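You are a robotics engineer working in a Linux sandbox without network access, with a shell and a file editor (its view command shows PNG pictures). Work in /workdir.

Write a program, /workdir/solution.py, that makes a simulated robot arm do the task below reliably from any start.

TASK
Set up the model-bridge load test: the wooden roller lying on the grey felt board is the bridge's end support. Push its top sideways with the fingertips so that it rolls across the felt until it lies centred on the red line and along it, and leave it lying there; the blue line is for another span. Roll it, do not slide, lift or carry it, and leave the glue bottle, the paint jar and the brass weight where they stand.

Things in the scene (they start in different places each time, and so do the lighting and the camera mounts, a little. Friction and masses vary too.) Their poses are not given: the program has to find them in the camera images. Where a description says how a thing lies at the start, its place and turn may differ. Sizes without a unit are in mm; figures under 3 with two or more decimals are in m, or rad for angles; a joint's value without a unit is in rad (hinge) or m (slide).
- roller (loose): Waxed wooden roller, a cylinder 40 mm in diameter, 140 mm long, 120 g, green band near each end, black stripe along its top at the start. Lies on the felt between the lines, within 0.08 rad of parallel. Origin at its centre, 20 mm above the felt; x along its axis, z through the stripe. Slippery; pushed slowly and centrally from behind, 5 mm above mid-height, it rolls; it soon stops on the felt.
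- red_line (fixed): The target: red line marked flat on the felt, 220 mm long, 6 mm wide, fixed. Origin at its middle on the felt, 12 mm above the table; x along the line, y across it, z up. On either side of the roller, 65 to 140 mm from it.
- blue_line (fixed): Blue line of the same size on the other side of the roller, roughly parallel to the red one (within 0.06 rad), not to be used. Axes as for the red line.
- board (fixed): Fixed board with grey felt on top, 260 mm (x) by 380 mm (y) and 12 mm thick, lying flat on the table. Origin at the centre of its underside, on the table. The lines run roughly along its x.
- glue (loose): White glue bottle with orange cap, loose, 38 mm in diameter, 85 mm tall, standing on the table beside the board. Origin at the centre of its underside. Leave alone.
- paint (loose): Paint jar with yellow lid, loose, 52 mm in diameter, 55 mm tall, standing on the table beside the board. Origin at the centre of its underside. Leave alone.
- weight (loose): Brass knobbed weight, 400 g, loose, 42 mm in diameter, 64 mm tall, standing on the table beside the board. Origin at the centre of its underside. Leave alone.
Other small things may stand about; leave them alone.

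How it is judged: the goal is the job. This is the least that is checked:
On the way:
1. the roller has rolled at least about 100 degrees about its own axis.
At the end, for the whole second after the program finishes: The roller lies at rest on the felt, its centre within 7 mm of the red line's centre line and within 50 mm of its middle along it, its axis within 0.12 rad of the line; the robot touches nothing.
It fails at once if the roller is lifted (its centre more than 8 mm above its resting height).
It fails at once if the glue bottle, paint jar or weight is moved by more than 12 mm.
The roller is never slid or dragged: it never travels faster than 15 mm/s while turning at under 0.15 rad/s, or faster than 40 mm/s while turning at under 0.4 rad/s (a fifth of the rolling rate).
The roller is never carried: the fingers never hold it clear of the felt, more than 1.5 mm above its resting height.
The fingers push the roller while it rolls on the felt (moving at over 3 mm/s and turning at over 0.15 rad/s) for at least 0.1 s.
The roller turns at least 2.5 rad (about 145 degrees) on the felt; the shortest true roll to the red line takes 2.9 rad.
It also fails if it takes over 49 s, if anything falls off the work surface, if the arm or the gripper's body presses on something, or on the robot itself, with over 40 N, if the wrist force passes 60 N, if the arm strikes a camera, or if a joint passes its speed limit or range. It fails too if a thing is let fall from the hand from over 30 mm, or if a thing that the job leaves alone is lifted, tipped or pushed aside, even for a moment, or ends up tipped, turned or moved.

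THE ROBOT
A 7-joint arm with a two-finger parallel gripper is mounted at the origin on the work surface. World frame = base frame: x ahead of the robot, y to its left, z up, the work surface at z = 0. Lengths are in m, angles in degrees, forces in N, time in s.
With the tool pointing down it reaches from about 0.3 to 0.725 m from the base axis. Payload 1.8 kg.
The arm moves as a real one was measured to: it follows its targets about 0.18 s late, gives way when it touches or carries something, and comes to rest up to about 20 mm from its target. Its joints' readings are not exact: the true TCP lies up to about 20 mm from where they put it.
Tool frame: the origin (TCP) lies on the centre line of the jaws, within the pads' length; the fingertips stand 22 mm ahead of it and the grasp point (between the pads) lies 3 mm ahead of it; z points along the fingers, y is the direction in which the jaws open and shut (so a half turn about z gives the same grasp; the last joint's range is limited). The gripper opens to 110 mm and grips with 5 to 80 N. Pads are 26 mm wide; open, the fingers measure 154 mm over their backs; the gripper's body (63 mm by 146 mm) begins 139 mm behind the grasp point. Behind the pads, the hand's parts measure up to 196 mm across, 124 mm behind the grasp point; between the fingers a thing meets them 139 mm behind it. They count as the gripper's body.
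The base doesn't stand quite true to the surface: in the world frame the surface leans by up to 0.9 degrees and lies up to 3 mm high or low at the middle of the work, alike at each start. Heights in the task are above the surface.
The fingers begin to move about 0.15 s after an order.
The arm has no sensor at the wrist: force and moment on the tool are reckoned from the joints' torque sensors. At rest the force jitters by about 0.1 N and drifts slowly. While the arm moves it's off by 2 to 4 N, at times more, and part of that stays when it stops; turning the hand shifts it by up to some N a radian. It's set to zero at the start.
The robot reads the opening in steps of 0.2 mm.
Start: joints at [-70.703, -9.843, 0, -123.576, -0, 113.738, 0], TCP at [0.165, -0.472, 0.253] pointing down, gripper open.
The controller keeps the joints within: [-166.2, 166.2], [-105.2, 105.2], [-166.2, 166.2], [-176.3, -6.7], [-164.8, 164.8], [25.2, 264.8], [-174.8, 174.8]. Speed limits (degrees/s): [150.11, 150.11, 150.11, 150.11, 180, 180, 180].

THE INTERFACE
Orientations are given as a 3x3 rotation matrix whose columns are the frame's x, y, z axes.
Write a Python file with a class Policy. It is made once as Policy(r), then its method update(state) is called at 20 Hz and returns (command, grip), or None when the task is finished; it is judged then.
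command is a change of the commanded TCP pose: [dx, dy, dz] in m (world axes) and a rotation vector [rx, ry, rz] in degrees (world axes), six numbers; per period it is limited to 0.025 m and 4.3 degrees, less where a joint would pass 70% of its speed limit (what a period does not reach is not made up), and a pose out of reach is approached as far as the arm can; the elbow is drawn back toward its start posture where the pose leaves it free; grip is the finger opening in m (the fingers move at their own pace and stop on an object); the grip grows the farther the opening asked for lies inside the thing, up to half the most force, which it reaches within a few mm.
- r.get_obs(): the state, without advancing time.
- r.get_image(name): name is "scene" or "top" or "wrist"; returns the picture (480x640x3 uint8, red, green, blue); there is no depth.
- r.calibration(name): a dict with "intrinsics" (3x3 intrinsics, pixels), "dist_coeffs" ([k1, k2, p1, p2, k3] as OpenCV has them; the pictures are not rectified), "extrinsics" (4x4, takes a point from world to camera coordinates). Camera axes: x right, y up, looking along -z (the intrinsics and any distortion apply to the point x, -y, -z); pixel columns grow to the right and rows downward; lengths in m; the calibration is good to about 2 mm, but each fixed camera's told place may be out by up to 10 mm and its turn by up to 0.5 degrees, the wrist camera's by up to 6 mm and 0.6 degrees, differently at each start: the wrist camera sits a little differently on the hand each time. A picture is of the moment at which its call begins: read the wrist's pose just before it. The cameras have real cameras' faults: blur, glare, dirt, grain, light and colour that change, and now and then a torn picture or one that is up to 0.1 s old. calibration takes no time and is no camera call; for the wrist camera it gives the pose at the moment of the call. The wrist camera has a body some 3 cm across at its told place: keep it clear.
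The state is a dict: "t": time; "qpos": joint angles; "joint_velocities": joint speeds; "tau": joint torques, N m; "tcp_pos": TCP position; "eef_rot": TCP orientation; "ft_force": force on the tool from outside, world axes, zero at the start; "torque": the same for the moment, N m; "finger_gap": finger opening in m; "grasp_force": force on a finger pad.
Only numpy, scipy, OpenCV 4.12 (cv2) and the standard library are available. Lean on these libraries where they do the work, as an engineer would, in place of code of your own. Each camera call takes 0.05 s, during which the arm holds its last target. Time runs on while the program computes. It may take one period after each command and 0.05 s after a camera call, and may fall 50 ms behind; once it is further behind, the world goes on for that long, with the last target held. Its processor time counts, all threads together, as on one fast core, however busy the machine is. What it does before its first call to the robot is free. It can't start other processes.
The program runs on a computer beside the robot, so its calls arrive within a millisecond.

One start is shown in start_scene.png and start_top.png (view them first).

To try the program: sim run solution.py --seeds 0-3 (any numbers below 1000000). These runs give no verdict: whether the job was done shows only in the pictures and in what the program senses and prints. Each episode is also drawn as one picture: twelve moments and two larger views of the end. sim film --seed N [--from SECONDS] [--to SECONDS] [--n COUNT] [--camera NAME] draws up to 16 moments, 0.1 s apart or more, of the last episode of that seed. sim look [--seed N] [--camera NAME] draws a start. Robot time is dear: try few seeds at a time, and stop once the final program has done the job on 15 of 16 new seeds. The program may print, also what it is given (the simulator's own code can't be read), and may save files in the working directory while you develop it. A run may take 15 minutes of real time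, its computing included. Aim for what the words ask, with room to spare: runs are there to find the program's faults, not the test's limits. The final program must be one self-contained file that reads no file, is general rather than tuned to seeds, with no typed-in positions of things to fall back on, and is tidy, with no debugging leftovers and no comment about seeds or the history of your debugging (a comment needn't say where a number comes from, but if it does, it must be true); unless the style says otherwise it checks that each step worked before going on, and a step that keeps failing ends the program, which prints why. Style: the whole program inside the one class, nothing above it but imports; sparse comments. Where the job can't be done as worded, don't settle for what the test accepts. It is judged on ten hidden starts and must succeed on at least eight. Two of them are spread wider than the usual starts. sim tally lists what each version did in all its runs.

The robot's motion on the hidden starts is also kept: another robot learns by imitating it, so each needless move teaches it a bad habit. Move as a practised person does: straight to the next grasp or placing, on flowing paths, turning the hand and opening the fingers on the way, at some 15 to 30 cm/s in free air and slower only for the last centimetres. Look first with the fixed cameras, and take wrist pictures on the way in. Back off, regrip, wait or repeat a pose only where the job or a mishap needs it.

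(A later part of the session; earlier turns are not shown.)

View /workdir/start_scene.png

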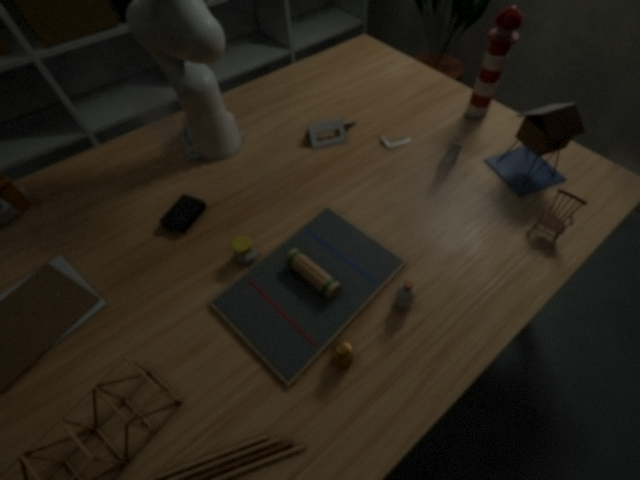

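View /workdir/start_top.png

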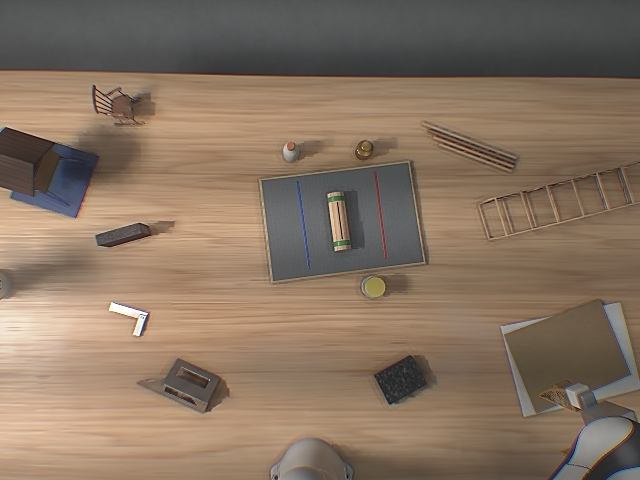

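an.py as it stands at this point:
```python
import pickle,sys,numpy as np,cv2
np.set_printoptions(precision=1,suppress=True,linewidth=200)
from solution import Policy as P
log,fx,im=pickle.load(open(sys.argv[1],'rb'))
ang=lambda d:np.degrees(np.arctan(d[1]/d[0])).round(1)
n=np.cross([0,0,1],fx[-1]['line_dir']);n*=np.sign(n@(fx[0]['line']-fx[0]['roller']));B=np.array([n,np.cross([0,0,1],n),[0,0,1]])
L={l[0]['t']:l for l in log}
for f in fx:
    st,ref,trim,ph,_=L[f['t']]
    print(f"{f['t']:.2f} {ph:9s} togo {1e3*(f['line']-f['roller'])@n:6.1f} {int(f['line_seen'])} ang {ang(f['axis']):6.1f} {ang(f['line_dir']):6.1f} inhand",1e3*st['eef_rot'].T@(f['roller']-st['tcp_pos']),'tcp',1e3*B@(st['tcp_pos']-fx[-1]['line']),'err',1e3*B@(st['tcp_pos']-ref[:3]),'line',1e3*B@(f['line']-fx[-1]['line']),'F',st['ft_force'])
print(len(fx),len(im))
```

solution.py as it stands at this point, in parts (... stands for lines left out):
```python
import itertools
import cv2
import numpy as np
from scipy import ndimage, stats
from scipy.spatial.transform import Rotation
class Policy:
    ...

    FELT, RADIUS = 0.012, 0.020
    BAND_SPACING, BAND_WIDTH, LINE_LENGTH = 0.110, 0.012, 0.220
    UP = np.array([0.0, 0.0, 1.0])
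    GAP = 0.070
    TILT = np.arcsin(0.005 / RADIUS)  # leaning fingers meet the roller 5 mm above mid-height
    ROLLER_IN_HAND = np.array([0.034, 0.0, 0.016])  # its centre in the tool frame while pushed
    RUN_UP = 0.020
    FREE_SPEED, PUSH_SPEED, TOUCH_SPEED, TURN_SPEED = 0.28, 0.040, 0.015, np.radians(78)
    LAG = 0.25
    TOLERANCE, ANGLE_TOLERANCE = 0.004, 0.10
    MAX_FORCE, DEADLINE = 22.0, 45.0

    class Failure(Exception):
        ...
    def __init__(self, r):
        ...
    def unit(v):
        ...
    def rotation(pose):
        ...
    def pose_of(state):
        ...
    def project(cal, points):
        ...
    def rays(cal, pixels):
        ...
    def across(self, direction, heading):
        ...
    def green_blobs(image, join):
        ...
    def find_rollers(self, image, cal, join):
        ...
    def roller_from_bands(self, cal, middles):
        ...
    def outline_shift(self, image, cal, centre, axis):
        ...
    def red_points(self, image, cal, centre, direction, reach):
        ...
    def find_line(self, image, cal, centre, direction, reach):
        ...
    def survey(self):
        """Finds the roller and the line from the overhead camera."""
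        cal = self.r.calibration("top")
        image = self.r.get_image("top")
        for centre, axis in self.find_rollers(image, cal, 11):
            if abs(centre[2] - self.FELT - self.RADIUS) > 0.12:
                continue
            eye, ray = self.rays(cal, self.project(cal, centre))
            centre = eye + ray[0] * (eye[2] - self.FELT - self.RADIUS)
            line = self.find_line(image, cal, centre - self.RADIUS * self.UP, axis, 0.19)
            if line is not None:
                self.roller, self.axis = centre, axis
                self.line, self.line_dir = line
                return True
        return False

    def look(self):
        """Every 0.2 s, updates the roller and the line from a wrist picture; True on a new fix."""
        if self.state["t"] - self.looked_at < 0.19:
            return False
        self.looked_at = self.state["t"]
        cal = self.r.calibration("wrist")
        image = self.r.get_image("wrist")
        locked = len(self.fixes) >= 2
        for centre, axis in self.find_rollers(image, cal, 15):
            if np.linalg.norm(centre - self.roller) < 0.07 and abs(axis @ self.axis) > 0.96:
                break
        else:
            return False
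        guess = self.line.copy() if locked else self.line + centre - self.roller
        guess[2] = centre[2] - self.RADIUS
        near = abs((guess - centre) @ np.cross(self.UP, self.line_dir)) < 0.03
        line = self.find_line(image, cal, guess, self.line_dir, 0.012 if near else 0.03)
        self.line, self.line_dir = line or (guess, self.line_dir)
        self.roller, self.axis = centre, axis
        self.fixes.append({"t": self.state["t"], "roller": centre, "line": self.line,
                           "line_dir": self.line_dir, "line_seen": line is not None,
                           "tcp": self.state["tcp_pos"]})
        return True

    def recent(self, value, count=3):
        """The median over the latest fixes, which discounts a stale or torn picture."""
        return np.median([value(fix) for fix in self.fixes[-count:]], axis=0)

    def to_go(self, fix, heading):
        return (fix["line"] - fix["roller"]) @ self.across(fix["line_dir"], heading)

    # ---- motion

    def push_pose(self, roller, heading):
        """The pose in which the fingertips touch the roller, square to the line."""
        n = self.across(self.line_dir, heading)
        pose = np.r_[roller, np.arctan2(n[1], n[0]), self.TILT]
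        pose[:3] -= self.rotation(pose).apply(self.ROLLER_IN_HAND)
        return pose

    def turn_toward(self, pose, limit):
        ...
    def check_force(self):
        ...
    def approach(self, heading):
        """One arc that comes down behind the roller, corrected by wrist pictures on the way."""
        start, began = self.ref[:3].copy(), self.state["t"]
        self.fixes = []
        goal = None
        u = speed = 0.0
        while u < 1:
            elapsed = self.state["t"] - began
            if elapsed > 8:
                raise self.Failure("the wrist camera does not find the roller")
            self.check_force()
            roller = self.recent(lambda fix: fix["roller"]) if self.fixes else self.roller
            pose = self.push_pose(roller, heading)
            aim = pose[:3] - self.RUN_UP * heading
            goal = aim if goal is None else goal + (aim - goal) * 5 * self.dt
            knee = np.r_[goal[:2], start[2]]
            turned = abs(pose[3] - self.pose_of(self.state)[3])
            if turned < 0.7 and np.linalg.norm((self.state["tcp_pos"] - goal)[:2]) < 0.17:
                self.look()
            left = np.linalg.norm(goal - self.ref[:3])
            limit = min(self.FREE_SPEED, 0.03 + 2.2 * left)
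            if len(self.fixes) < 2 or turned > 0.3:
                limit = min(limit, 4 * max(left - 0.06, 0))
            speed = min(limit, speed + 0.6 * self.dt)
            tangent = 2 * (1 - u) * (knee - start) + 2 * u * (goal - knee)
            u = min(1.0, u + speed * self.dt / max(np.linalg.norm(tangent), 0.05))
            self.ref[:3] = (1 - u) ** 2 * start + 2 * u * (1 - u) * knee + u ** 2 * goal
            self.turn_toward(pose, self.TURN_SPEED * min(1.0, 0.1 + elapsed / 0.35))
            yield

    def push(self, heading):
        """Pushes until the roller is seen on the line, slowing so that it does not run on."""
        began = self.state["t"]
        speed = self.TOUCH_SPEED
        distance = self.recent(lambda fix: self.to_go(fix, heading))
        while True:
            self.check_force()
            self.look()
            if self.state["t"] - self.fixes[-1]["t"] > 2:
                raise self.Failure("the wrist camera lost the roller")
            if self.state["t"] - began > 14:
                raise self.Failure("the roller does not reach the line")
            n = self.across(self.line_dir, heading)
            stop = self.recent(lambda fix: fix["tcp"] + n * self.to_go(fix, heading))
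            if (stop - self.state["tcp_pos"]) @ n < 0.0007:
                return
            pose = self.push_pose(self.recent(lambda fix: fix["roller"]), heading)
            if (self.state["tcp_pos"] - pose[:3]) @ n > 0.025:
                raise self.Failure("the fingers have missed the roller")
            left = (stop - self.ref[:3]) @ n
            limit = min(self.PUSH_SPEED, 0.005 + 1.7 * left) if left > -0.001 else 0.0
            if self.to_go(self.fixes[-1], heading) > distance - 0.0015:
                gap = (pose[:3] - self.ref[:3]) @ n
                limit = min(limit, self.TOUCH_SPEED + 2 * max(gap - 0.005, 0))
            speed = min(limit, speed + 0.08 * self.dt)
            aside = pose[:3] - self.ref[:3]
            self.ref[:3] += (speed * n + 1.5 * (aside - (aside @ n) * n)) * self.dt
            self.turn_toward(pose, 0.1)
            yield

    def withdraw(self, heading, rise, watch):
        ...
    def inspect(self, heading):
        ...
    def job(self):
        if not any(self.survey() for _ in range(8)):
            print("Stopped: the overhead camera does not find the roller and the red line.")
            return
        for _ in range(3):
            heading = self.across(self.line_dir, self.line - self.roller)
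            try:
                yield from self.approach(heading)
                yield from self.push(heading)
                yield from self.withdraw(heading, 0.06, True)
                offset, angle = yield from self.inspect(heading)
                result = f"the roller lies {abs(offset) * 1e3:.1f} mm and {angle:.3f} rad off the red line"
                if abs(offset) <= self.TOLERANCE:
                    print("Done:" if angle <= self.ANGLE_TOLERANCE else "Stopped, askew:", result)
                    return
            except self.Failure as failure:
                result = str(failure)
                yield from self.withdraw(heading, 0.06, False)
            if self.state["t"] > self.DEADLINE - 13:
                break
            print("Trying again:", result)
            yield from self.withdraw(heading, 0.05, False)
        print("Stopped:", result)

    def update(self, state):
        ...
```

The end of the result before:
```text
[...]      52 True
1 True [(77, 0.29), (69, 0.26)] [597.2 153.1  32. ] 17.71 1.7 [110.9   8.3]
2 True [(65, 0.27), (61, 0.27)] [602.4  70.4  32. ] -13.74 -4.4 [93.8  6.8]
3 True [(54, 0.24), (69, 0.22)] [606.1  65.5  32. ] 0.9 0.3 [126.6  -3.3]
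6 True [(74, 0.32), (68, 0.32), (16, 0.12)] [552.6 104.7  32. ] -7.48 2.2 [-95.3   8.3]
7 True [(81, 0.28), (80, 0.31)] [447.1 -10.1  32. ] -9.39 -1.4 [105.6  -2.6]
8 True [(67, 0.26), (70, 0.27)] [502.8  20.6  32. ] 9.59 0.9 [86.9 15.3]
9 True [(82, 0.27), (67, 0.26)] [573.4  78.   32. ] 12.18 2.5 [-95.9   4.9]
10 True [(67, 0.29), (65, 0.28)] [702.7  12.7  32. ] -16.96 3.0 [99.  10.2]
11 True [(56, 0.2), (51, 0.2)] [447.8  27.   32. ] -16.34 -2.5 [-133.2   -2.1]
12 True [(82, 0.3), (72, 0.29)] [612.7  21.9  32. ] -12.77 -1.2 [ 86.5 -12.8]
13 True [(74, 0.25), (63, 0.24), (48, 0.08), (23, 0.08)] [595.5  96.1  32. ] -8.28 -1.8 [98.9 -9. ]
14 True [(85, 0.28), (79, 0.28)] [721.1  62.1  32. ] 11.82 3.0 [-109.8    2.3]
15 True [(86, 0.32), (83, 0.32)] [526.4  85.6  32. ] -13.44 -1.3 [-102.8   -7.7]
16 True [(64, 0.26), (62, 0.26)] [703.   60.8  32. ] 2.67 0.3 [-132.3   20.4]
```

```bash
cd /workdir; python3 - <<'E'
s=open('solution.py').read()
def rep(a,b):
    global s
    assert s.count(a)==1,a
    s=s.replace(a,b)
a=s.index("        locked = len(self.fixes)");b=s.index("    def recent")
s=s[:a]+'''        for centre, axis in self.find_rollers(image, cal, 15):
            if np.linalg.norm(centre - self.roller) < 0.07 and abs(axis @ self.axis) > 0.96:
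                break
        else:
            return
        guess = self.line.copy() if len(self.fixes) >= 3 else self.line + centre - self.roller
        guess[2] = centre[2] - self.RADIUS
        near = abs((guess - centre) @ np.cross(self.UP, self.line_dir)) < 0.03
        seen = self.find_line(image, cal, guess, self.line_dir, 0.012 if near else 0.03)
        line, line_dir = seen or (guess, self.line_dir)
        self.fixes.append({"t": self.state["t"], "tcp": self.state["tcp_pos"], "roller": centre,
                           "axis": axis * np.sign(axis @ self.axis), "line": line,
                           "line_dir": line_dir, "line_seen": seen is not None})
        self.roller, self.line = self.recent(lambda fix: (fix["roller"], fix["line"]))
        self.axis, self.line_dir = map(
            self.unit, self.recent(lambda fix: (fix["axis"], fix["line_dir"])))

'''+s[b:]
rep("from a wrist picture; True on a new fix.","from a wrist picture.")
rep("< 0.19:\n            return False","< 0.19:\n            return")
rep("def recent(self, value, count=3)","def recent(self, value)");rep("self.fixes[-count:]","self.fixes[-3:]")
rep('''            roller = self.recent(lambda fix: fix["roller"]) if self.fixes else self.roller
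            pose = self.push_pose(roller, heading)
''','''            pose = self.push_pose(heading)
''')
rep("def push_pose(self, roller, heading)","def push_pose(self, heading)");rep("np.r_[roller, np.arctan2","np.r_[self.roller, np.arctan2")
rep("len(self.fixes) < 2 or","len(self.fixes) < 3 or")
rep("RUN_UP = 0.020","RUN_UP = 0.018")
a=s.index('''            stop = self.recent(''');b=s.index("            speed = min(limit, speed + 0.08")
s=s[:a]+'''            if self.recent(lambda fix: (fix["roller"] - fix["tcp"]) @ n) < 0.008:
                raise self.Failure("the fingers have missed the roller")
            to_go = self.to_go(self.fixes[-1], heading)
            stop = self.recent(lambda fix: fix["tcp"] + n * self.to_go(fix, heading))
            if (stop - self.state["tcp_pos"]) @ n < 0.0007 and to_go < 0.003:
                return
            pose = self.push_pose(heading)
            left = (stop - self.ref[:3]) @ n
            limit = self.PUSH_SPEED
            if to_go > distance - 0.0015:  # not touching yet
                gap = max((pose[:3] - self.ref[:3]) @ n - 0.005, 0)
                limit, left = min(limit, self.TOUCH_SPEED + 2 * gap), left + gap
            limit = min(limit, 0.005 + 1.7 * left) if left > -0.001 else 0.0
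'''+s[b:]
rep('''                result = f"the roller lies {abs(offset) * 1e3:.1f} mm and {angle:.3f} rad off the red line"
''','''                result = f"the roller is {abs(offset) * 1e3:.1f} mm and {angle:.3f} rad off the line"
''')
rep('''        for _ in range(3):
            heading''','''        for tries_left in (2, 1, 0):
            heading''')
rep('''if self.state["t"] > self.DEADLINE - 13:''','''if not tries_left or self.state["t"] > self.DEADLINE - 13:''')
open('solution.py','w').write(s)
E
sed -i "s/; s.all\[-1\]\['axis'\] = s.axis//" wrap.txt
cat solution.py wrap.txt > dev.py
for b in 0.008 -0.008; do cat dev.py > fault.py; cat >> fault.py <<E
    bias = $b
    def to_go(s, fix, heading): return _P.to_go(s, fix, heading) + s.bias
    def withdraw(s, *a):
        s.bias = 0
        return _P.withdraw(s, *a)
E
sim run fault.py --seeds $([ $b = 0.008 ] && echo 116 || echo 125); done
```

```text
seed 116: ran (17.3 s)
  peaks (forces smoothed over 0.04 s; joint_speed as a share of its limit): {'wrist_N': 1.65, 'joint_speed': 0.43}
  printed:
    Trying again: the roller is 8.7 mm and 0.034 rad off the line
    Done: the roller is 0.1 mm and 0.023 rad off the line
    /workdir/d/r010.pkl
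seed 116 drawn, picture: /workdir/pics/film_11_116.png
1 run
seed 125: ran (16.5 s)
  peaks (forces smoothed over 0.04 s; joint_speed as a share of its limit): {'wrist_N': 1.47, 'joint_speed': 0.37}
  printed:
    Trying again: the roller is 6.3 mm and 0.050 rad off the line
    Done: the roller is 1.5 mm and 0.047 rad off the line
    /workdir/d/r011.pkl
seed 125 drawn, picture: /workdir/pics/film_12_125.png
1 run
```

View /workdir/pics/film_11_116.png

```bash
cd /workdir; python3 an.py d/r011.pkl | cut -c1-110 | tail -45; cat solution.py
```

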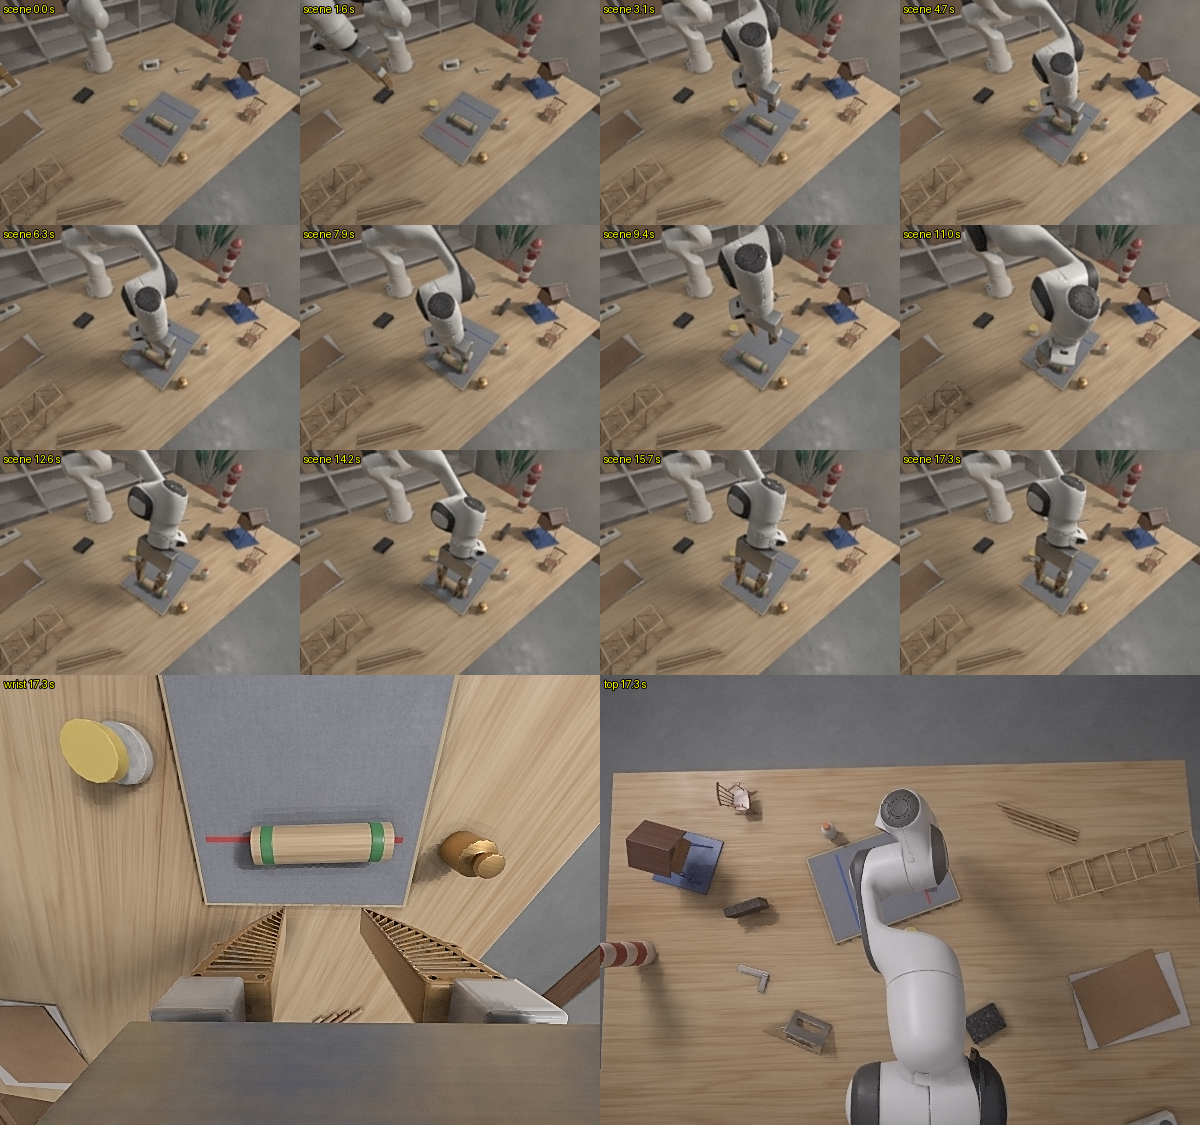

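```text
5.40 push      togo  102.2 1 ang  -14.2  -12.7 inhand [33.4  3.4 15.4] tcp [-131.2   14.1   43.9] err [-4.5  3
5.60 push      togo   98.2 1 ang  -14.1  -12.6 inhand [33.4  1.7 15.2] tcp [-127.3   12.2   43.8] err [-6.6  2
5.80 push      togo   94.3 1 ang  -14.1  -12.6 inhand [33.4  1.7 15.1] tcp [-123.4   12.    43.8] err [-10.7  
6.00 push      togo   87.1 1 ang  -14.1  -12.5 inhand [33.4  2.7 15.7] tcp [-115.9   12.5   43.9] err [-11.2  
6.20 push      togo   78.4 1 ang  -14.2  -12.4 inhand [32.8  3.  15.3] tcp [-106.8   12.2   43.7] err [-10.1  
6.40 push      togo   69.8 1 ang  -14.3  -12.4 inhand [33.9  2.8 15.7] tcp [-99.3  11.6  43.9] err [-10.6   2.
6.60 push      togo   64.0 1 ang  -14.4  -12.3 inhand [33.8  3.  16. ] tcp [-91.9  11.4  44.4] err [-11.2   2.
6.80 push      togo   53.5 1 ang  -14.4  -12.2 inhand [33.8  3.3 15.7] tcp [-82.8  11.2  44.3] err [-10.1   2.
7.00 push      togo   44.5 1 ang  -14.1  -12.1 inhand [33.9  3.3 15.4] tcp [-73.9  10.7  43.8] err [-9.2  2.2 
7.20 push      togo   37.2 1 ang  -14.6  -12.1 inhand [33.8  3.5 15.4] tcp [-66.5  10.5  43.9] err [-9.8  2.3 
7.40 push      togo   29.3 1 ang  -14.4  -12.0 inhand [34.   3.9 15.6] tcp [-58.8  10.4  44.2] err [-8.8  2.5 
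7.60 push      togo   21.0 1 ang  -14.3  -11.9 inhand [34.1  3.4 15.8] tcp [-50.6   9.4  44.2] err [-5.4  1.9 
7.80 push      togo   15.8 1 ang  -14.4  -12.0 inhand [34.1  2.7 15.6] tcp [-44.8   8.4  44.1] err [-2.9  1.3 
8.00 push      togo   13.4 1 ang  -14.4  -11.8 inhand [34.3  2.4 15.9] tcp [-42.4   7.9  44.3] err [-2.8  1.1 
8.20 push      togo   11.7 1 ang  -14.1  -11.7 inhand [34.3  2.  16. ] tcp [-40.5   7.5  44.7] err [-2.6  1.  
8.40 push      togo    8.8 1 ang  -14.2  -11.8 inhand [34.2  1.6 15.9] tcp [-38.    6.9  44.6] err [-1.3  0.7 
8.60 withdraw  togo    7.0 1 ang  -14.1  -11.8 inhand [34.3  1.2 15.8] tcp [-36.3   6.4  44.3] err [ 3.9  0.2 
8.80 withdraw  togo    6.7 1 ang  -14.1  -11.8 inhand [35.   0.6 17.3] tcp [-36.5   5.8  45.9] err [ 13.1  -0.
9.00 withdraw  togo    6.4 1 ang  -14.4  -11.8 inhand [42.7 -1.1 28.1] tcp [-41.1   3.9  58.3] err [ 14.5  -2.
9.20 withdraw  togo    6.3 1 ang  -14.7  -11.8 inhand [59.3 -2.2 49.5] tcp [-51.7   2.3  83.1] err [  5.   -3.
9.40 withdraw  togo    6.2 1 ang  -15.0  -11.8 inhand [70.6 -1.8 69.5] tcp [-57.3   2.4 105.3] err [-0.6 -3.6 
10.55 approach  togo    5.6 1 ang  -15.0  -11.8 inhand [104.3   1.6 115.7] tcp [-77.    5.9 158.2] err [-1.7  
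10.75 approach  togo    5.7 1 ang  -14.9  -11.8 inhand [102.7   1.4 115.9] tcp [-75.7   6.  157.9] err [-14.2 
10.95 approach  togo    5.8 1 ang  -14.8  -11.8 inhand [ 93.   -4.1 110.8] tcp [-67.9   2.9 150.6] err [-11.2 
11.15 approach  togo    6.1 1 ang  -14.6  -11.8 inhand [ 75.8 -10.3  90.1] tcp [-57.4  -1.4 125.9] err [-3.4 -
11.35 approach  togo    6.5 1 ang  -15.0  -11.8 inhand [62.1 -6.3 58. ] tcp [-52.8   1.3  90.9] err [ 0.5 -5.5
11.55 approach  togo    6.4 1 ang  -14.9  -11.8 inhand [55.9 -5.1 37.6] tcp [-51.5   1.8  63.7] err [ 1.7 -4.7
11.75 push      togo    6.7 1 ang  -14.4  -11.8 inhand [50.9 -3.8 20.1] tcp [-51.2   2.5  52.7] err [ 1.2 -3.7
11.95 push      togo    6.6 1 ang  -14.4  -11.8 inhand [49.4 -2.7 15. ] tcp [-50.9   3.3  47.6] err [-3.8 -2.7
12.15 push      togo    6.6 1 ang  -14.2  -11.8 inhand [48.6 -2.1 12.1] tcp [-50.7   3.5  44.1] err [-6.9 -2.3
12.35 push      togo    6.7 1 ang  -14.4  -11.8 inhand [44.3 -1.7 12.3] tcp [-46.7   3.9  43.5] err [-4.4 -1.7
12.55 push      togo    6.7 1 ang  -14.2  -11.8 inhand [39.2 -0.9 13.7] tcp [-41.4   4.6  43.5] err [ 0.2 -0.9
12.75 push      togo    6.7 1 ang  -14.3  -11.8 inhand [38.5 -0.9 13.7] tcp [-40.7   4.6  43.5] err [-0.8 -0.7
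12.95 push      togo    6.7 1 ang  -14.2  -11.8 inhand [38.5 -0.9 13.7] tcp [-40.7   4.7  43.5] err [-3.3 -0.6
13.15 push      togo    6.8 1 ang  -14.4  -11.8 inhand [37.5 -0.7 13.9] tcp [-39.4   4.8  43.5] err [-3.9 -0.4
13.35 push      togo    6.5 1 ang  -14.1  -11.8 inhand [34.3 -0.2 14.9] tcp [-36.    5.3  43.5] err [-2.   0.1
13.55 push      togo    4.7 1 ang  -14.2  -11.8 inhand [34.3  0.2 15.1] tcp [-34.1   5.5  43.5] err [-1.7  0.4
13.75 push      togo    4.2 1 ang  -14.1  -11.8 inhand [34.3  0.3 15.1] tcp [-33.6   5.6  43.5] err [-3.   0.5
13.95 push      togo    2.6 1 ang  -14.3  -11.8 inhand [34.2  0.7 15.3] tcp [-31.9   5.8  43.5] err [-2.5  0.7
14.15 withdraw  togo   -0.2 1 ang  -14.1  -11.8 inhand [34.4  1.1 15.3] tcp [-29.4   6.1  43.5] err [ 1.2  1. 
14.35 withdraw  togo   -1.0 1 ang  -14.6  -11.8 inhand [34.5  1.2 15.2] tcp [-28.6   6.2  43.6] err [ 10.9   1
14.55 withdraw  togo   -1.0 1 ang  -14.4  -11.8 inhand [37.9  4.2 21.6] tcp [-30.5   8.9  50.5] err [ 16.3   3
14.75 withdraw  togo   -1.5 1 ang  -14.6  -11.8 inhand [54.7  6.7 40.5] tcp [-41.5  10.6  73.1] err [  7.3   5
14.95 withdraw  togo   -1.8 1 ang  -14.5  -11.8 inhand [69.8  5.6 63.7] tcp [-49.6   9.3  99.4] err [-0.7  4.2
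58 61
import itertools

import cv2
import numpy as np
from scipy import ndimage, stats
from scipy.spatial.transform import Rotation


class Policy:
    """Rolls the roller onto the red line with two fingertips, watching through the wrist camera.

    A pose is [x, y, z, yaw, tilt]. The camera side of the hand leads the push.
    """

    FELT, RADIUS = 0.012, 0.020
    BAND_SPACING, BAND_WIDTH, LINE_LENGTH = 0.110, 0.012, 0.220
    UP = np.array([0.0, 0.0, 1.0])
    GAP = 0.070
    TILT = np.arcsin(0.005 / RADIUS)  # leaning fingers meet the roller 5 mm above mid-height
    ROLLER_IN_HAND = np.array([0.034, 0.0, 0.016])  # its centre in the tool frame while pushed
    RUN_UP = 0.018
    FREE_SPEED, PUSH_SPEED, TOUCH_SPEED, TURN_SPEED = 0.28, 0.040, 0.015, np.radians(78)
    LAG = 0.25
    TOLERANCE, ANGLE_TOLERANCE = 0.004, 0.10
    MAX_FORCE, DEADLINE = 22.0, 45.0

    class Failure(Exception):
        pass

    def __init__(self, r):
        self.r = r
        self.state = r.get_obs()
        self.ref = self.pose_of(self.state)
        self.sent_pos = self.state["tcp_pos"].copy()
        self.sent_rot = Rotation.from_matrix(self.state["eef_rot"])
        self.trim = np.zeros(5)
        self.history = [np.r_[self.state["t"], self.ref]]
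        self.dt = 0.05
        self.roller = self.axis = self.line = self.line_dir = None
        self.fixes = []
        self.looked_at = -np.inf
        self.steps = self.job()

    # ---- geometry

    @staticmethod
    def unit(v):
        return v / np.linalg.norm(v)

    @staticmethod
    def rotation(pose):
        return Rotation.from_euler("ZYX", [pose[3], pose[4], np.pi])

    @staticmethod
    def pose_of(state):
        x = state["eef_rot"][:, 0]
        return np.r_[state["tcp_pos"], np.arctan2(x[1], x[0]), -np.arcsin(x[2])]

    @staticmethod
    def project(cal, points):
        seen = (points @ cal["extrinsics"][:3, :3].T + cal["extrinsics"][:3, 3]) * [1, -1, -1]
        xy = seen[..., :2] / seen[..., 2:]
        r2 = (xy ** 2).sum(-1, keepdims=True)
        k, K = cal["dist_coeffs"], cal["intrinsics"]
        xy = xy * (1 + r2 * (k[0] + r2 * (k[1] + r2 * k[4])))
        return (xy * np.diag(K)[:2] + K[:2, 2]).astype(np.float32)

    @staticmethod
    def rays(cal, pixels):
        """The camera's place, and the rays through the pixels scaled to unit drop."""
        xy = cv2.undistortPoints(np.reshape(pixels, (-1, 1, 2)).astype(float), cal["intrinsics"],
                                 np.asarray(cal["dist_coeffs"], float)).reshape(-1, 2)
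        to_world = np.linalg.inv(cal["extrinsics"])
        d = np.c_[xy[:, 0], -xy[:, 1], -np.ones(len(xy))] @ to_world[:3, :3].T
        return to_world[:3, 3], d / -d[:, 2:]

    def across(self, direction, heading):
        """The level normal to a direction that points the same way as the heading."""
        n = np.cross(self.UP, direction)
        return n if n @ heading >= 0 else -n

    # ---- vision

    @staticmethod
    def green_blobs(image, join):
        """Pixels and strength of each green patch; pieces split by a highlight are joined."""
        rgb = cv2.GaussianBlur(image.astype(np.float32), (0, 0), 1.0)
        green = (rgb[..., 1] - np.maximum(rgb[..., 0], rgb[..., 2])) / (rgb[..., 1] + 12)
        green -= max(float(np.percentile(green[::8, ::8], 90)), 0.0)
        mask = cv2.morphologyEx((green > 0.06).astype(np.uint8), cv2.MORPH_OPEN, np.ones((3, 3)))
        mask = cv2.dilate(mask, cv2.getStructuringElement(cv2.MORPH_ELLIPSE, (join, join)))
        count, labels, boxes, _ = cv2.connectedComponentsWithStats(mask)
        blobs = []
        for i in 1 + np.argsort(-boxes[1:count, 4])[:10]:
            x, y, w, h, _ = boxes[i]
            patch = green[y:y + h, x:x + w] * (labels[y:y + h, x:x + w] == i)
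            peak = np.percentile(patch[patch > 0.06], 90)
            blobs.append((np.argwhere(patch > 0.4 * peak)[:, ::-1] + [x, y], peak))
        return blobs

    def find_rollers(self, image, cal, join):
        """Centre and axis for each pair of green blobs that could be the bands, best first."""
        found = []
        for (a, peak_a), (b, peak_b) in itertools.combinations(self.green_blobs(image, join), 2):
            span = a.mean(0) - b.mean(0)
            scale = np.linalg.norm(span) / self.BAND_SPACING
            side = self.unit(span[::-1] * [1, -1])
            middles = []
            for band in (a, b):
                low, high = np.percentile((band - band.mean(0)) @ side, [3, 97])
                length = (high - low) / (2 * self.RADIUS * scale)
                area = len(band) / (2 * self.RADIUS * self.BAND_WIDTH * scale ** 2)
                if 0.55 < length < 1.3 and 0.3 < area < 2.2:
                    middles.append(band.mean(0) + side * (low + high) / 2)
            if len(middles) == 2:
                rough = self.roller_from_bands(cal, middles)
                middles = np.array(middles) + self.outline_shift(image, cal, *rough)
                found.append((min(peak_a, peak_b), *self.roller_from_bands(cal, middles)))
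        return [f[1:] for f in sorted(found, key=lambda f: -f[0])]

    def roller_from_bands(self, cal, middles):
        eye, (ray_a, ray_b) = self.rays(cal, middles)
        axis = self.unit(ray_a - ray_b)
        sight = (ray_a + ray_b) / 2 * self.BAND_SPACING / np.linalg.norm(ray_a - ray_b)
        # A band's visible half lies on average pi/4 of the radius nearer than the axis.
        inward = self.unit(sight - (sight @ axis) * axis)
        return eye + sight + np.pi / 4 * self.RADIUS * inward, axis

    def outline_shift(self, image, cal, centre, axis):
        """Pixel shifts that put the bands' middles midway between the wood's two edges."""
        side = self.unit(np.cross(axis, centre - np.linalg.inv(cal["extrinsics"])[:3, 3]))
        step = 0.00025
        off = np.arange(-112, 113) * step
        width = round(2 * self.RADIUS / step)
        stations, shifts = [0.025, -0.025], []
        for station in stations:
            along = station + np.linspace(-0.017, 0.017, 35)
            grid = centre + along[:, None, None] * axis + off[None, :, None] * side
            profile = cv2.remap(image, self.project(cal, grid), None, cv2.INTER_LINEAR).mean(0)
            edge = ndimage.gaussian_filter1d(profile[:, 1] - profile[:, 2], 4, order=1)
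            score = np.maximum(edge[:-width], 0) * np.maximum(-edge[width:], 0)
            if score.max() < 0.01:
                return np.zeros((2, 2))
            shifts.append(off[score.argmax()] + self.RADIUS)
        ends = np.array([0.5, -0.5]) * self.BAND_SPACING
        bands = centre + np.outer(ends, axis)
        moved = bands + np.outer(np.polyval(np.polyfit(stations, shifts, 1), ends), side)
        return self.project(cal, moved) - self.project(cal, bands)

    def red_points(self, image, cal, centre, direction, reach):
        """Points on the crest of a thin red mark within reach of a level line."""
        normal = np.cross(self.UP, direction)
        along = np.arange(-0.17, 0.1701, 0.002)
        off = np.arange(-reach - 0.008, reach + 0.0081, 0.001)
        grid = centre + along[:, None, None] * direction + off[None, :, None] * normal
        strip = cv2.remap(image, self.project(cal, grid), None, cv2.INTER_LINEAR)
        r, g, b = cv2.split(cv2.GaussianBlur(strip.astype(np.float32), (0, 0), 1.3))
        red = np.minimum(r - g, r - 2 * g + b) / (r + g + 24)
        ridge = red[:, 8:-8] - np.maximum(red[:, :-16], red[:, 16:])
        ridge[(r - g)[:, 8:-8] <= 0] = 0
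        strength = ridge.max(1)
        rows = np.nonzero(strength > max(0.04, 0.45 * np.percentile(strength, 95)))[0]
        weight = np.maximum(ridge[rows] - 0.5 * strength[rows, None], 0)
        weight *= np.abs(np.arange(ridge.shape[1]) - ridge[rows].argmax(1)[:, None]) <= 6
        return along[rows], weight @ off[8:-8] / weight.sum(1)

    def find_line(self, image, cal, centre, direction, reach):
        """Middle and direction of the red line; a short visible piece gives its offset only."""
        along, off = self.red_points(image, cal, centre, direction, reach)
        if len(along) < 6:
            return None
        slope, shift = stats.siegelslopes(off, along)
        on = np.abs(off - shift - slope * along) < 0.0025
        middle = 0.0
        if on.sum() >= 50:
            slope, shift = np.polyfit(along[on], off[on], 1)
            if abs(np.ptp(along[on]) - self.LINE_LENGTH) < 0.015:
                middle = (along[on].min() + along[on].max()) / 2
        else:
            slope, shift = 0.0, np.median(off)
            if reach > 0.02 or (np.abs(off - shift) < 0.002).sum() < max(6, 0.6 * len(off)):
                return None
        normal = np.cross(self.UP, direction)
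        return (centre + middle * direction + (shift + slope * middle) * normal,
                self.unit(direction + slope * normal))

    def survey(self):
        """Finds the roller and the line from the overhead camera."""
        cal = self.r.calibration("top")
        image = self.r.get_image("top")
        for centre, axis in self.find_rollers(image, cal, 11):
            if abs(centre[2] - self.FELT - self.RADIUS) > 0.12:
                continue
            eye, ray = self.rays(cal, self.project(cal, centre))
            centre = eye + ray[0] * (eye[2] - self.FELT - self.RADIUS)
            line = self.find_line(image, cal, centre - self.RADIUS * self.UP, axis, 0.19)
            if line is not None:
                self.roller, self.axis = centre, axis
                self.line, self.line_dir = line
                return True
        return False

    def look(self):
        """Every 0.2 s, updates the roller and the line from a wrist picture."""
        if self.state["t"] - self.looked_at < 0.19:
            return
        self.looked_at = self.state["t"]
        cal = self.r.calibration("wrist")
        image = self.r.get_image("wrist")
        for centre, axis in self.find_rollers(image, cal, 15):
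            if np.linalg.norm(centre - self.roller) < 0.07 and abs(axis @ self.axis) > 0.96:
                break
        else:
            return
        guess = self.line.copy() if len(self.fixes) >= 3 else self.line + centre - self.roller
        guess[2] = centre[2] - self.RADIUS
        near = abs((guess - centre) @ np.cross(self.UP, self.line_dir)) < 0.03
        seen = self.find_line(image, cal, guess, self.line_dir, 0.012 if near else 0.03)
        line, line_dir = seen or (guess, self.line_dir)
        self.fixes.append({"t": self.state["t"], "tcp": self.state["tcp_pos"], "roller": centre,
                           "axis": axis * np.sign(axis @ self.axis), "line": line,
                           "line_dir": line_dir, "line_seen": seen is not None})
        self.roller, self.line = self.recent(lambda fix: (fix["roller"], fix["line"]))
        self.axis, self.line_dir = map(
            self.unit, self.recent(lambda fix: (fix["axis"], fix["line_dir"])))

    def recent(self, value):
        """The median over the latest fixes, which discounts a stale or torn picture."""
        return np.median([value(fix) for fix in self.fixes[-3:]], axis=0)

    def to_go(self, fix, heading):
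        return (fix["line"] - fix["roller"]) @ self.across(fix["line_dir"], heading)

    # ---- motion

    def push_pose(self, heading):
        """The pose in which the fingertips touch the roller, square to the line."""
        n = self.across(self.line_dir, heading)
        pose = np.r_[self.roller, np.arctan2(n[1], n[0]), self.TILT]
        pose[:3] -= self.rotation(pose).apply(self.ROLLER_IN_HAND)
        return pose

    def turn_toward(self, pose, limit):
        error = pose[3:] - self.ref[3:]
        rate = min(4.0, limit / max(np.linalg.norm(error), 1e-9))
        self.ref[3:] += error * rate * self.dt

    def check_force(self):
        if np.linalg.norm(self.state["ft_force"]) > self.MAX_FORCE:
            raise self.Failure("the hand met something solid")

    def approach(self, heading):
        """One arc that comes down behind the roller, corrected by wrist pictures on the way."""
        start, began = self.ref[:3].copy(), self.state["t"]
        self.fixes = []
        goal = None
        u = speed = 0.0
        while u < 1:
            elapsed = self.state["t"] - began
            if elapsed > 8:
                raise self.Failure("the wrist camera does not find the roller")
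            self.check_force()
            pose = self.push_pose(heading)
            aim = pose[:3] - self.RUN_UP * heading
            goal = aim if goal is None else goal + (aim - goal) * 5 * self.dt
            knee = np.r_[goal[:2], start[2]]
            turned = abs(pose[3] - self.pose_of(self.state)[3])
            if turned < 0.7 and np.linalg.norm((self.state["tcp_pos"] - goal)[:2]) < 0.17:
                self.look()
            left = np.linalg.norm(goal - self.ref[:3])
            limit = min(self.FREE_SPEED, 0.03 + 2.2 * left)
            if len(self.fixes) < 3 or turned > 0.3:
                limit = min(limit, 4 * max(left - 0.06, 0))
            speed = min(limit, speed + 0.6 * self.dt)
            tangent = 2 * (1 - u) * (knee - start) + 2 * u * (goal - knee)
            u = min(1.0, u + speed * self.dt / max(np.linalg.norm(tangent), 0.05))
            self.ref[:3] = (1 - u) ** 2 * start + 2 * u * (1 - u) * knee + u ** 2 * goal
            self.turn_toward(pose, self.TURN_SPEED * min(1.0, 0.1 + elapsed / 0.35))
            yield

    def push(self, heading):
        """Pushes until the roller is seen on the line, slowing so that it does not run on."""
        began = self.state["t"]
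        speed = self.TOUCH_SPEED
        distance = self.recent(lambda fix: self.to_go(fix, heading))
        while True:
            self.check_force()
            self.look()
            if self.state["t"] - self.fixes[-1]["t"] > 2:
                raise self.Failure("the wrist camera lost the roller")
            if self.state["t"] - began > 14:
                raise self.Failure("the roller does not reach the line")
            n = self.across(self.line_dir, heading)
            if self.recent(lambda fix: (fix["roller"] - fix["tcp"]) @ n) < 0.008:
                raise self.Failure("the fingers have missed the roller")
            to_go = self.to_go(self.fixes[-1], heading)
            stop = self.recent(lambda fix: fix["tcp"] + n * self.to_go(fix, heading))
            if (stop - self.state["tcp_pos"]) @ n < 0.0007 and to_go < 0.003:
                return
            pose = self.push_pose(heading)
            left = (stop - self.ref[:3]) @ n
            limit = self.PUSH_SPEED
            if to_go > distance - 0.0015:  # not touching yet
                gap = max((pose[:3] - self.ref[:3]) @ n - 0.005, 0)
                limit, left = min(limit, self.TOUCH_SPEED + 2 * gap), left + gap
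            limit = min(limit, 0.005 + 1.7 * left) if left > -0.001 else 0.0
            speed = min(limit, speed + 0.08 * self.dt)
            aside = pose[:3] - self.ref[:3]
            self.ref[:3] += (speed * n + 1.5 * (aside - (aside @ n) * n)) * self.dt
            self.turn_toward(pose, 0.1)
            yield

    def withdraw(self, heading, rise, watch):
        """Backs off the roller and rises clear of it."""
        start, began = self.ref[:3].copy(), self.state["t"]
        duration = 0.5 + rise / 0.2
        while self.state["t"] - began < duration + self.LAG:
            s = min(1.0, (self.state["t"] + 0.05 - began) / duration)
            s = s * s * (3 - 2 * s)
            self.ref[:3] = start - 0.02 * s * (2 - s) * heading + rise * s * self.UP
            if watch:
                self.look()
            yield

    def inspect(self, heading):
        """The resting roller's distance short of the line and its angle to it."""
        began = self.state["t"]
        while True:
            fresh = [self.to_go(fix, heading) for fix in self.fixes
                     if fix["line_seen"] and fix["t"] > self.state["t"] - 0.85]
            if len(fresh) >= 3 and np.ptp(fresh[-3:]) < 0.002:
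                return np.median(fresh[-3:]), np.arccos(min(1.0, abs(self.axis @ self.line_dir)))
            if self.state["t"] - began > 3:
                raise self.Failure("cannot see the roller at rest on the line")
            self.look()
            yield

    def job(self):
        if not any(self.survey() for _ in range(8)):
            print("Stopped: the overhead camera does not find the roller and the red line.")
            return
        for tries_left in (2, 1, 0):
            heading = self.across(self.line_dir, self.line - self.roller)
            try:
                yield from self.approach(heading)
                yield from self.push(heading)
                yield from self.withdraw(heading, 0.06, True)
                offset, angle = yield from self.inspect(heading)
                result = f"the roller is {abs(offset) * 1e3:.1f} mm and {angle:.3f} rad off the line"
                if abs(offset) <= self.TOLERANCE:
                    print("Done:" if angle <= self.ANGLE_TOLERANCE else "Stopped, askew:", result)
                    return
            except self.Failure as failure:
                result = str(failure)
                yield from self.withdraw(heading, 0.06, False)
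            if not tries_left or self.state["t"] > self.DEADLINE - 13:
                break
            print("Trying again:", result)
            yield from self.withdraw(heading, 0.05, False)
        print("Stopped:", result)

    def update(self, state):
        self.dt = float(np.clip(state["t"] - self.state["t"], 0.05, 0.12))
        self.state = state
        if state["t"] > self.DEADLINE:
            print("Stopped: out of time.")
            return None
        try:
            next(self.steps)
        except StopIteration:
            return None

        # The arm settles off its target: PI control on its error from the delayed reference.
        self.history = self.history[-20:] + [np.r_[state["t"], self.ref]]
        past = np.array(self.history).T
        due = np.array([np.interp(state["t"] - self.LAG, past[0], row) for row in past[1:]])
        most = np.array([0.025, 0.025, 0.025, 0.04, 0.04])
        error = np.clip(due - self.pose_of(state), -most, most)
        speed = np.linalg.norm(self.ref[:3] - due[:3]) / self.LAG
        gain = np.array([2.0, 2.0, 2.0, 0.7, 0.7]) / (1 + (speed / 0.08) ** 2)
        self.trim = np.clip(self.trim + gain * self.dt * error, -most, most)

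        target = self.ref + self.trim + 0.5 * error
        move = target[:3] - self.sent_pos
        move *= min(1.0, 0.024 / max(np.linalg.norm(move), 1e-9))
        turn = (self.rotation(target) * self.sent_rot.inv()).as_rotvec(degrees=True)
        turn *= min(1.0, 4.25 / max(np.linalg.norm(turn), 1e-9))
        self.sent_pos += move
        self.sent_rot = Rotation.from_rotvec(turn, degrees=True) * self.sent_rot
        return np.r_[move, turn], self.GAP
```

```bash
cd /workdir; cat > slip.py <<'E'
import pickle,sys,numpy as np,cv2
from solution import Policy as P
np.set_printoptions(precision=1,suppress=True,linewidth=220)
for fn in sys.argv[1:]:
    log,fx,im=pickle.load(open(fn,'rb'))
    W={i[1]['t']:i for i in im if i[0]=='wrist'};ph={l[0]['t']:l[3] for l in log}
    n=np.cross([0,0,1],fx[5]['axis']);n*=np.sign(n@(fx[0]['line']-fx[0]['roller']));out=[]
    F=[f for f in fx if ph[f['t']]=='push']
    for f in F:
        _,o,cal,I=W[f['t']];th=np.radians(np.arange(-35,88,.5))
        g=f['roller']+np.linspace(-.03,.03,20)[:,None,None]*f['axis']+.02*(np.sin(th)[:,None]*n+np.cos(th)[:,None]*[0,0,1])[None]
        pr=cv2.remap(I,P.project(cal,g),None,1).mean((0,2));k=pr.argmin()
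        if 20<k<len(th)-20 and pr[k]<.7*min(pr[k-20],pr[k+20]):
            d=(f['roller']-F[0]['roller'])@n
            out.append((d*1e3,1e3*.02*((d/.02-th[k]+np.pi)%(2*np.pi)-np.pi)))
    out=np.array(out);print(fn,'travel',out[:,0],'\n   travel - R*turn',out[:,1]-np.median(out[:3,1]))
E
python3 slip.py d/r00[5-9].pkl; sim run solution.py --seeds 2000-2003
```

```text
d/r005.pkl travel [ 0.   7.2 14.4 23.5] 
   travel - R*turn [ 0.2  0.  -0.4  0.4]
d/r006.pkl travel [  0.   -0.1   1.    0.4   0.2  -0.2  -0.2   2.4   4.9   7.9 127.5 130.4] 
   travel - R*turn [ 0.  -0.1  0.5  0.3 -0.2 -0.4 -0.6 -0.8 -1.2 -1.1  0.5  0.9]
d/r007.pkl travel [ 0.   0.3  1.6  0.1  0.1  0.2  0.   3.4  6.3 10.4 18.7] 
   travel - R*turn [-0.3  0.   1.3 -0.4 -0.4 -0.5 -0.6 -0.4 -0.1 -0.2 -0.3]
d/r008.pkl travel [ 0.   0.2  0.1 -0.2 -0.2 -0.1 -0.1  3.1  6.3 10.3 18.4] 
   travel - R*turn [-0.1  0.2  0.  -0.7 -0.7 -0.4 -0.6 -0.5 -0.5 -0.6 -0.4]
d/r009.pkl travel [19.  27.5] 
   travel - R*turn [-0.7  0.7]
seed 2000: ran (10.75 s)
  peaks (forces smoothed over 0.04 s; joint_speed as a share of its limit): {'wrist_N': 1.63, 'joint_speed': 0.24}
  printed:
    Done: the roller is 0.2 mm and 0.004 rad off the line
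seed 2001: ran (10.35 s)
  peaks (forces smoothed over 0.04 s; joint_speed as a share of its limit): {'wrist_N': 1.4, 'joint_speed': 0.25}
  printed:
    Done: the roller is 0.4 mm and 0.018 rad off the line
seed 2002: ran (10.7 s)
  peaks (forces smoothed over 0.04 s; joint_speed as a share of its limit): {'wrist_N': 1.36, 'joint_speed': 0.38}
  printed:
    Done: the roller is 0.2 mm and 0.013 rad off the line
seed 2003: ran (10.55 s)
  peaks (forces smoothed over 0.04 s; joint_speed as a share of its limit): {'wrist_N': 1.66, 'joint_speed': 0.25}
  printed:
    Done: the roller is 0.1 mm and 0.028 rad off the line
seed 2000 drawn, picture: /workdir/pics/film_16_2000.png
seed 2001 drawn, picture: /workdir/pics/film_16_2001.png
seed 2002 drawn, picture: /workdir/pics/film_16_2002.png
seed 2003 drawn, picture: /workdir/pics/film_16_2003.png
4 run
```

```bash
cd /workdir; for r in 2004-2007 2008-2011 2012-2015; do sim run solution.py --seeds $r | grep -v -e drawn -e printed; done; python3 -c "
import cv2,glob,numpy as np
I=[cv2.imread(glob.glob(f'pics/film_*_{s}.png')[0])[715:965,70:550] for s in range(2000,2016)]
cv2.imwrite('m.png',np.vstack([np.hstack(I[i:i+4]) for i in range(0,16,4)]))"; sim tally
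```

View /workdir/m.png

```text
seed 2004: ran (10.25 s)
  peaks (forces smoothed over 0.04 s; joint_speed as a share of its limit): {'wrist_N': 1.4, 'joint_speed': 0.22}
    Done: the roller is 0.7 mm and 0.003 rad off the line
seed 2005: ran (9.85 s)
  peaks (forces smoothed over 0.04 s; joint_speed as a share of its limit): {'wrist_N': 1.61, 'joint_speed': 0.34}
    Done: the roller is 0.4 mm and 0.044 rad off the line
seed 2006: ran (11.05 s)
  peaks (forces smoothed over 0.04 s; joint_speed as a share of its limit): {'wrist_N': 1.59, 'joint_speed': 0.24}
    Done: the roller is 0.2 mm and 0.047 rad off the line
seed 2007: ran (10.4 s)
  peaks (forces smoothed over 0.04 s; joint_speed as a share of its limit): {'wrist_N': 1.58, 'joint_speed': 0.24}
    Done: the roller is 0.6 mm and 0.049 rad off the line
4 run
seed 2008: ran (11.75 s)
  peaks (forces smoothed over 0.04 s; joint_speed as a share of its limit): {'wrist_N': 1.48, 'joint_speed': 0.4}
    Done: the roller is 1.7 mm and 0.038 rad off the line
seed 2009: ran (11.9 s)
  peaks (forces smoothed over 0.04 s; joint_speed as a share of its limit): {'wrist_N': 1.6, 'joint_speed': 0.28}
    Done: the roller is 0.6 mm and 0.031 rad off the line
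seed 2010: ran (10.8 s)
  peaks (forces smoothed over 0.04 s; joint_speed as a share of its limit): {'wrist_N': 1.64, 'joint_speed': 0.26}
    Done: the roller is 0.4 mm and 0.013 rad off the line
seed 2011: ran (9.9 s)
  peaks (forces smoothed over 0.04 s; joint_speed as a share of its limit): {'wrist_N': 1.6, 'joint_speed': 0.24}
    Done: the roller is 0.4 mm and 0.014 rad off the line
4 run
seed 2012: ran (10.1 s)
  peaks (forces smoothed over 0.04 s; joint_speed as a share of its limit): {'wrist_N': 1.43, 'joint_speed': 0.34}
    Done: the roller is 0.2 mm and 0.044 rad off the line
seed 2013: ran (10.1 s)
  peaks (forces smoothed over 0.04 s; joint_speed as a share of its limit): {'wrist_N': 1.41, 'joint_speed': 0.22}
    Done: the roller is 0.5 mm and 0.020 rad off the line
seed 2014: ran (11.2 s)
  peaks (forces smoothed over 0.04 s; joint_speed as a share of its limit): {'wrist_N': 1.59, 'joint_speed': 0.27}
    Done: the roller is 0.3 mm and 0.036 rad off the line
seed 2015: ran (10.8 s)
  peaks (forces smoothed over 0.04 s; joint_speed as a share of its limit): {'wrist_N': 1.6, 'joint_speed': 0.24}
    Done: the roller is 1.0 mm and 0.024 rad off the line
4 run
version 1, probe0.py: 2 runs, on seeds 4-5; peak wrist force 0 N, highest fall 0 mm, largest shift of a thing to be left alone 0 mm
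version 2, probe1.py: 2 runs, on seeds 4-5; peak wrist force 2 N, highest fall 0 mm, largest shift of a thing to be left alone 0 mm
version 3, dev.py: 2 runs, on seeds 4-5; peak wrist force 2 N, highest fall 0 mm, largest shift of a thing to be left alone 0 mm
version 4, dev.py: 4 runs, on seeds 11,14,129,135; peak wrist force 2 N, highest fall 0 mm, largest shift of a thing to be left alone 0 mm
version 5, fault.py: 1 runs, on seeds 116; peak wrist force 2 N, highest fall 0 mm, largest shift of a thing to be left alone 0 mm
version 6, fault.py: 1 runs, on seeds 125; peak wrist force 2 N, highest fall 0 mm, largest shift of a thing to be left alone 0 mm
version 7, solution.py as it stands: 16 runs, on seeds 2000-2015; peak wrist force 2 N, highest fall 0 mm, largest shift of a thing to be left alone 0 mm
```

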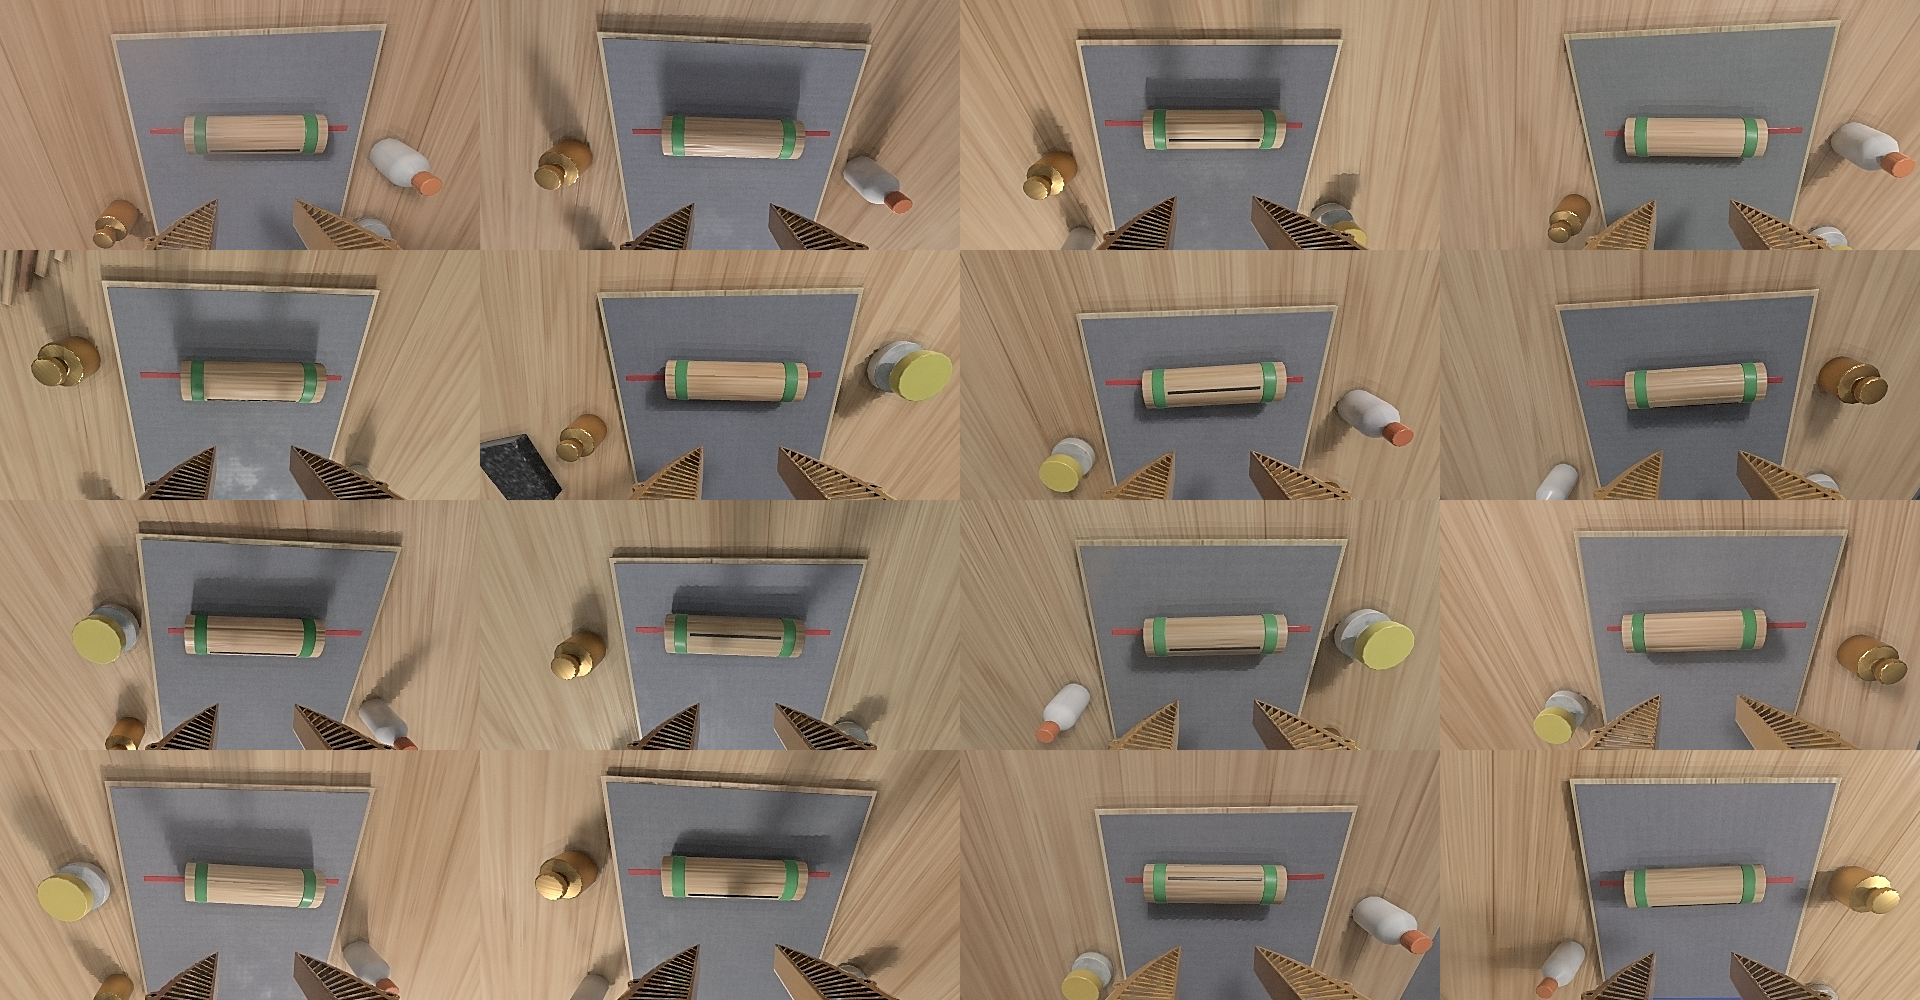

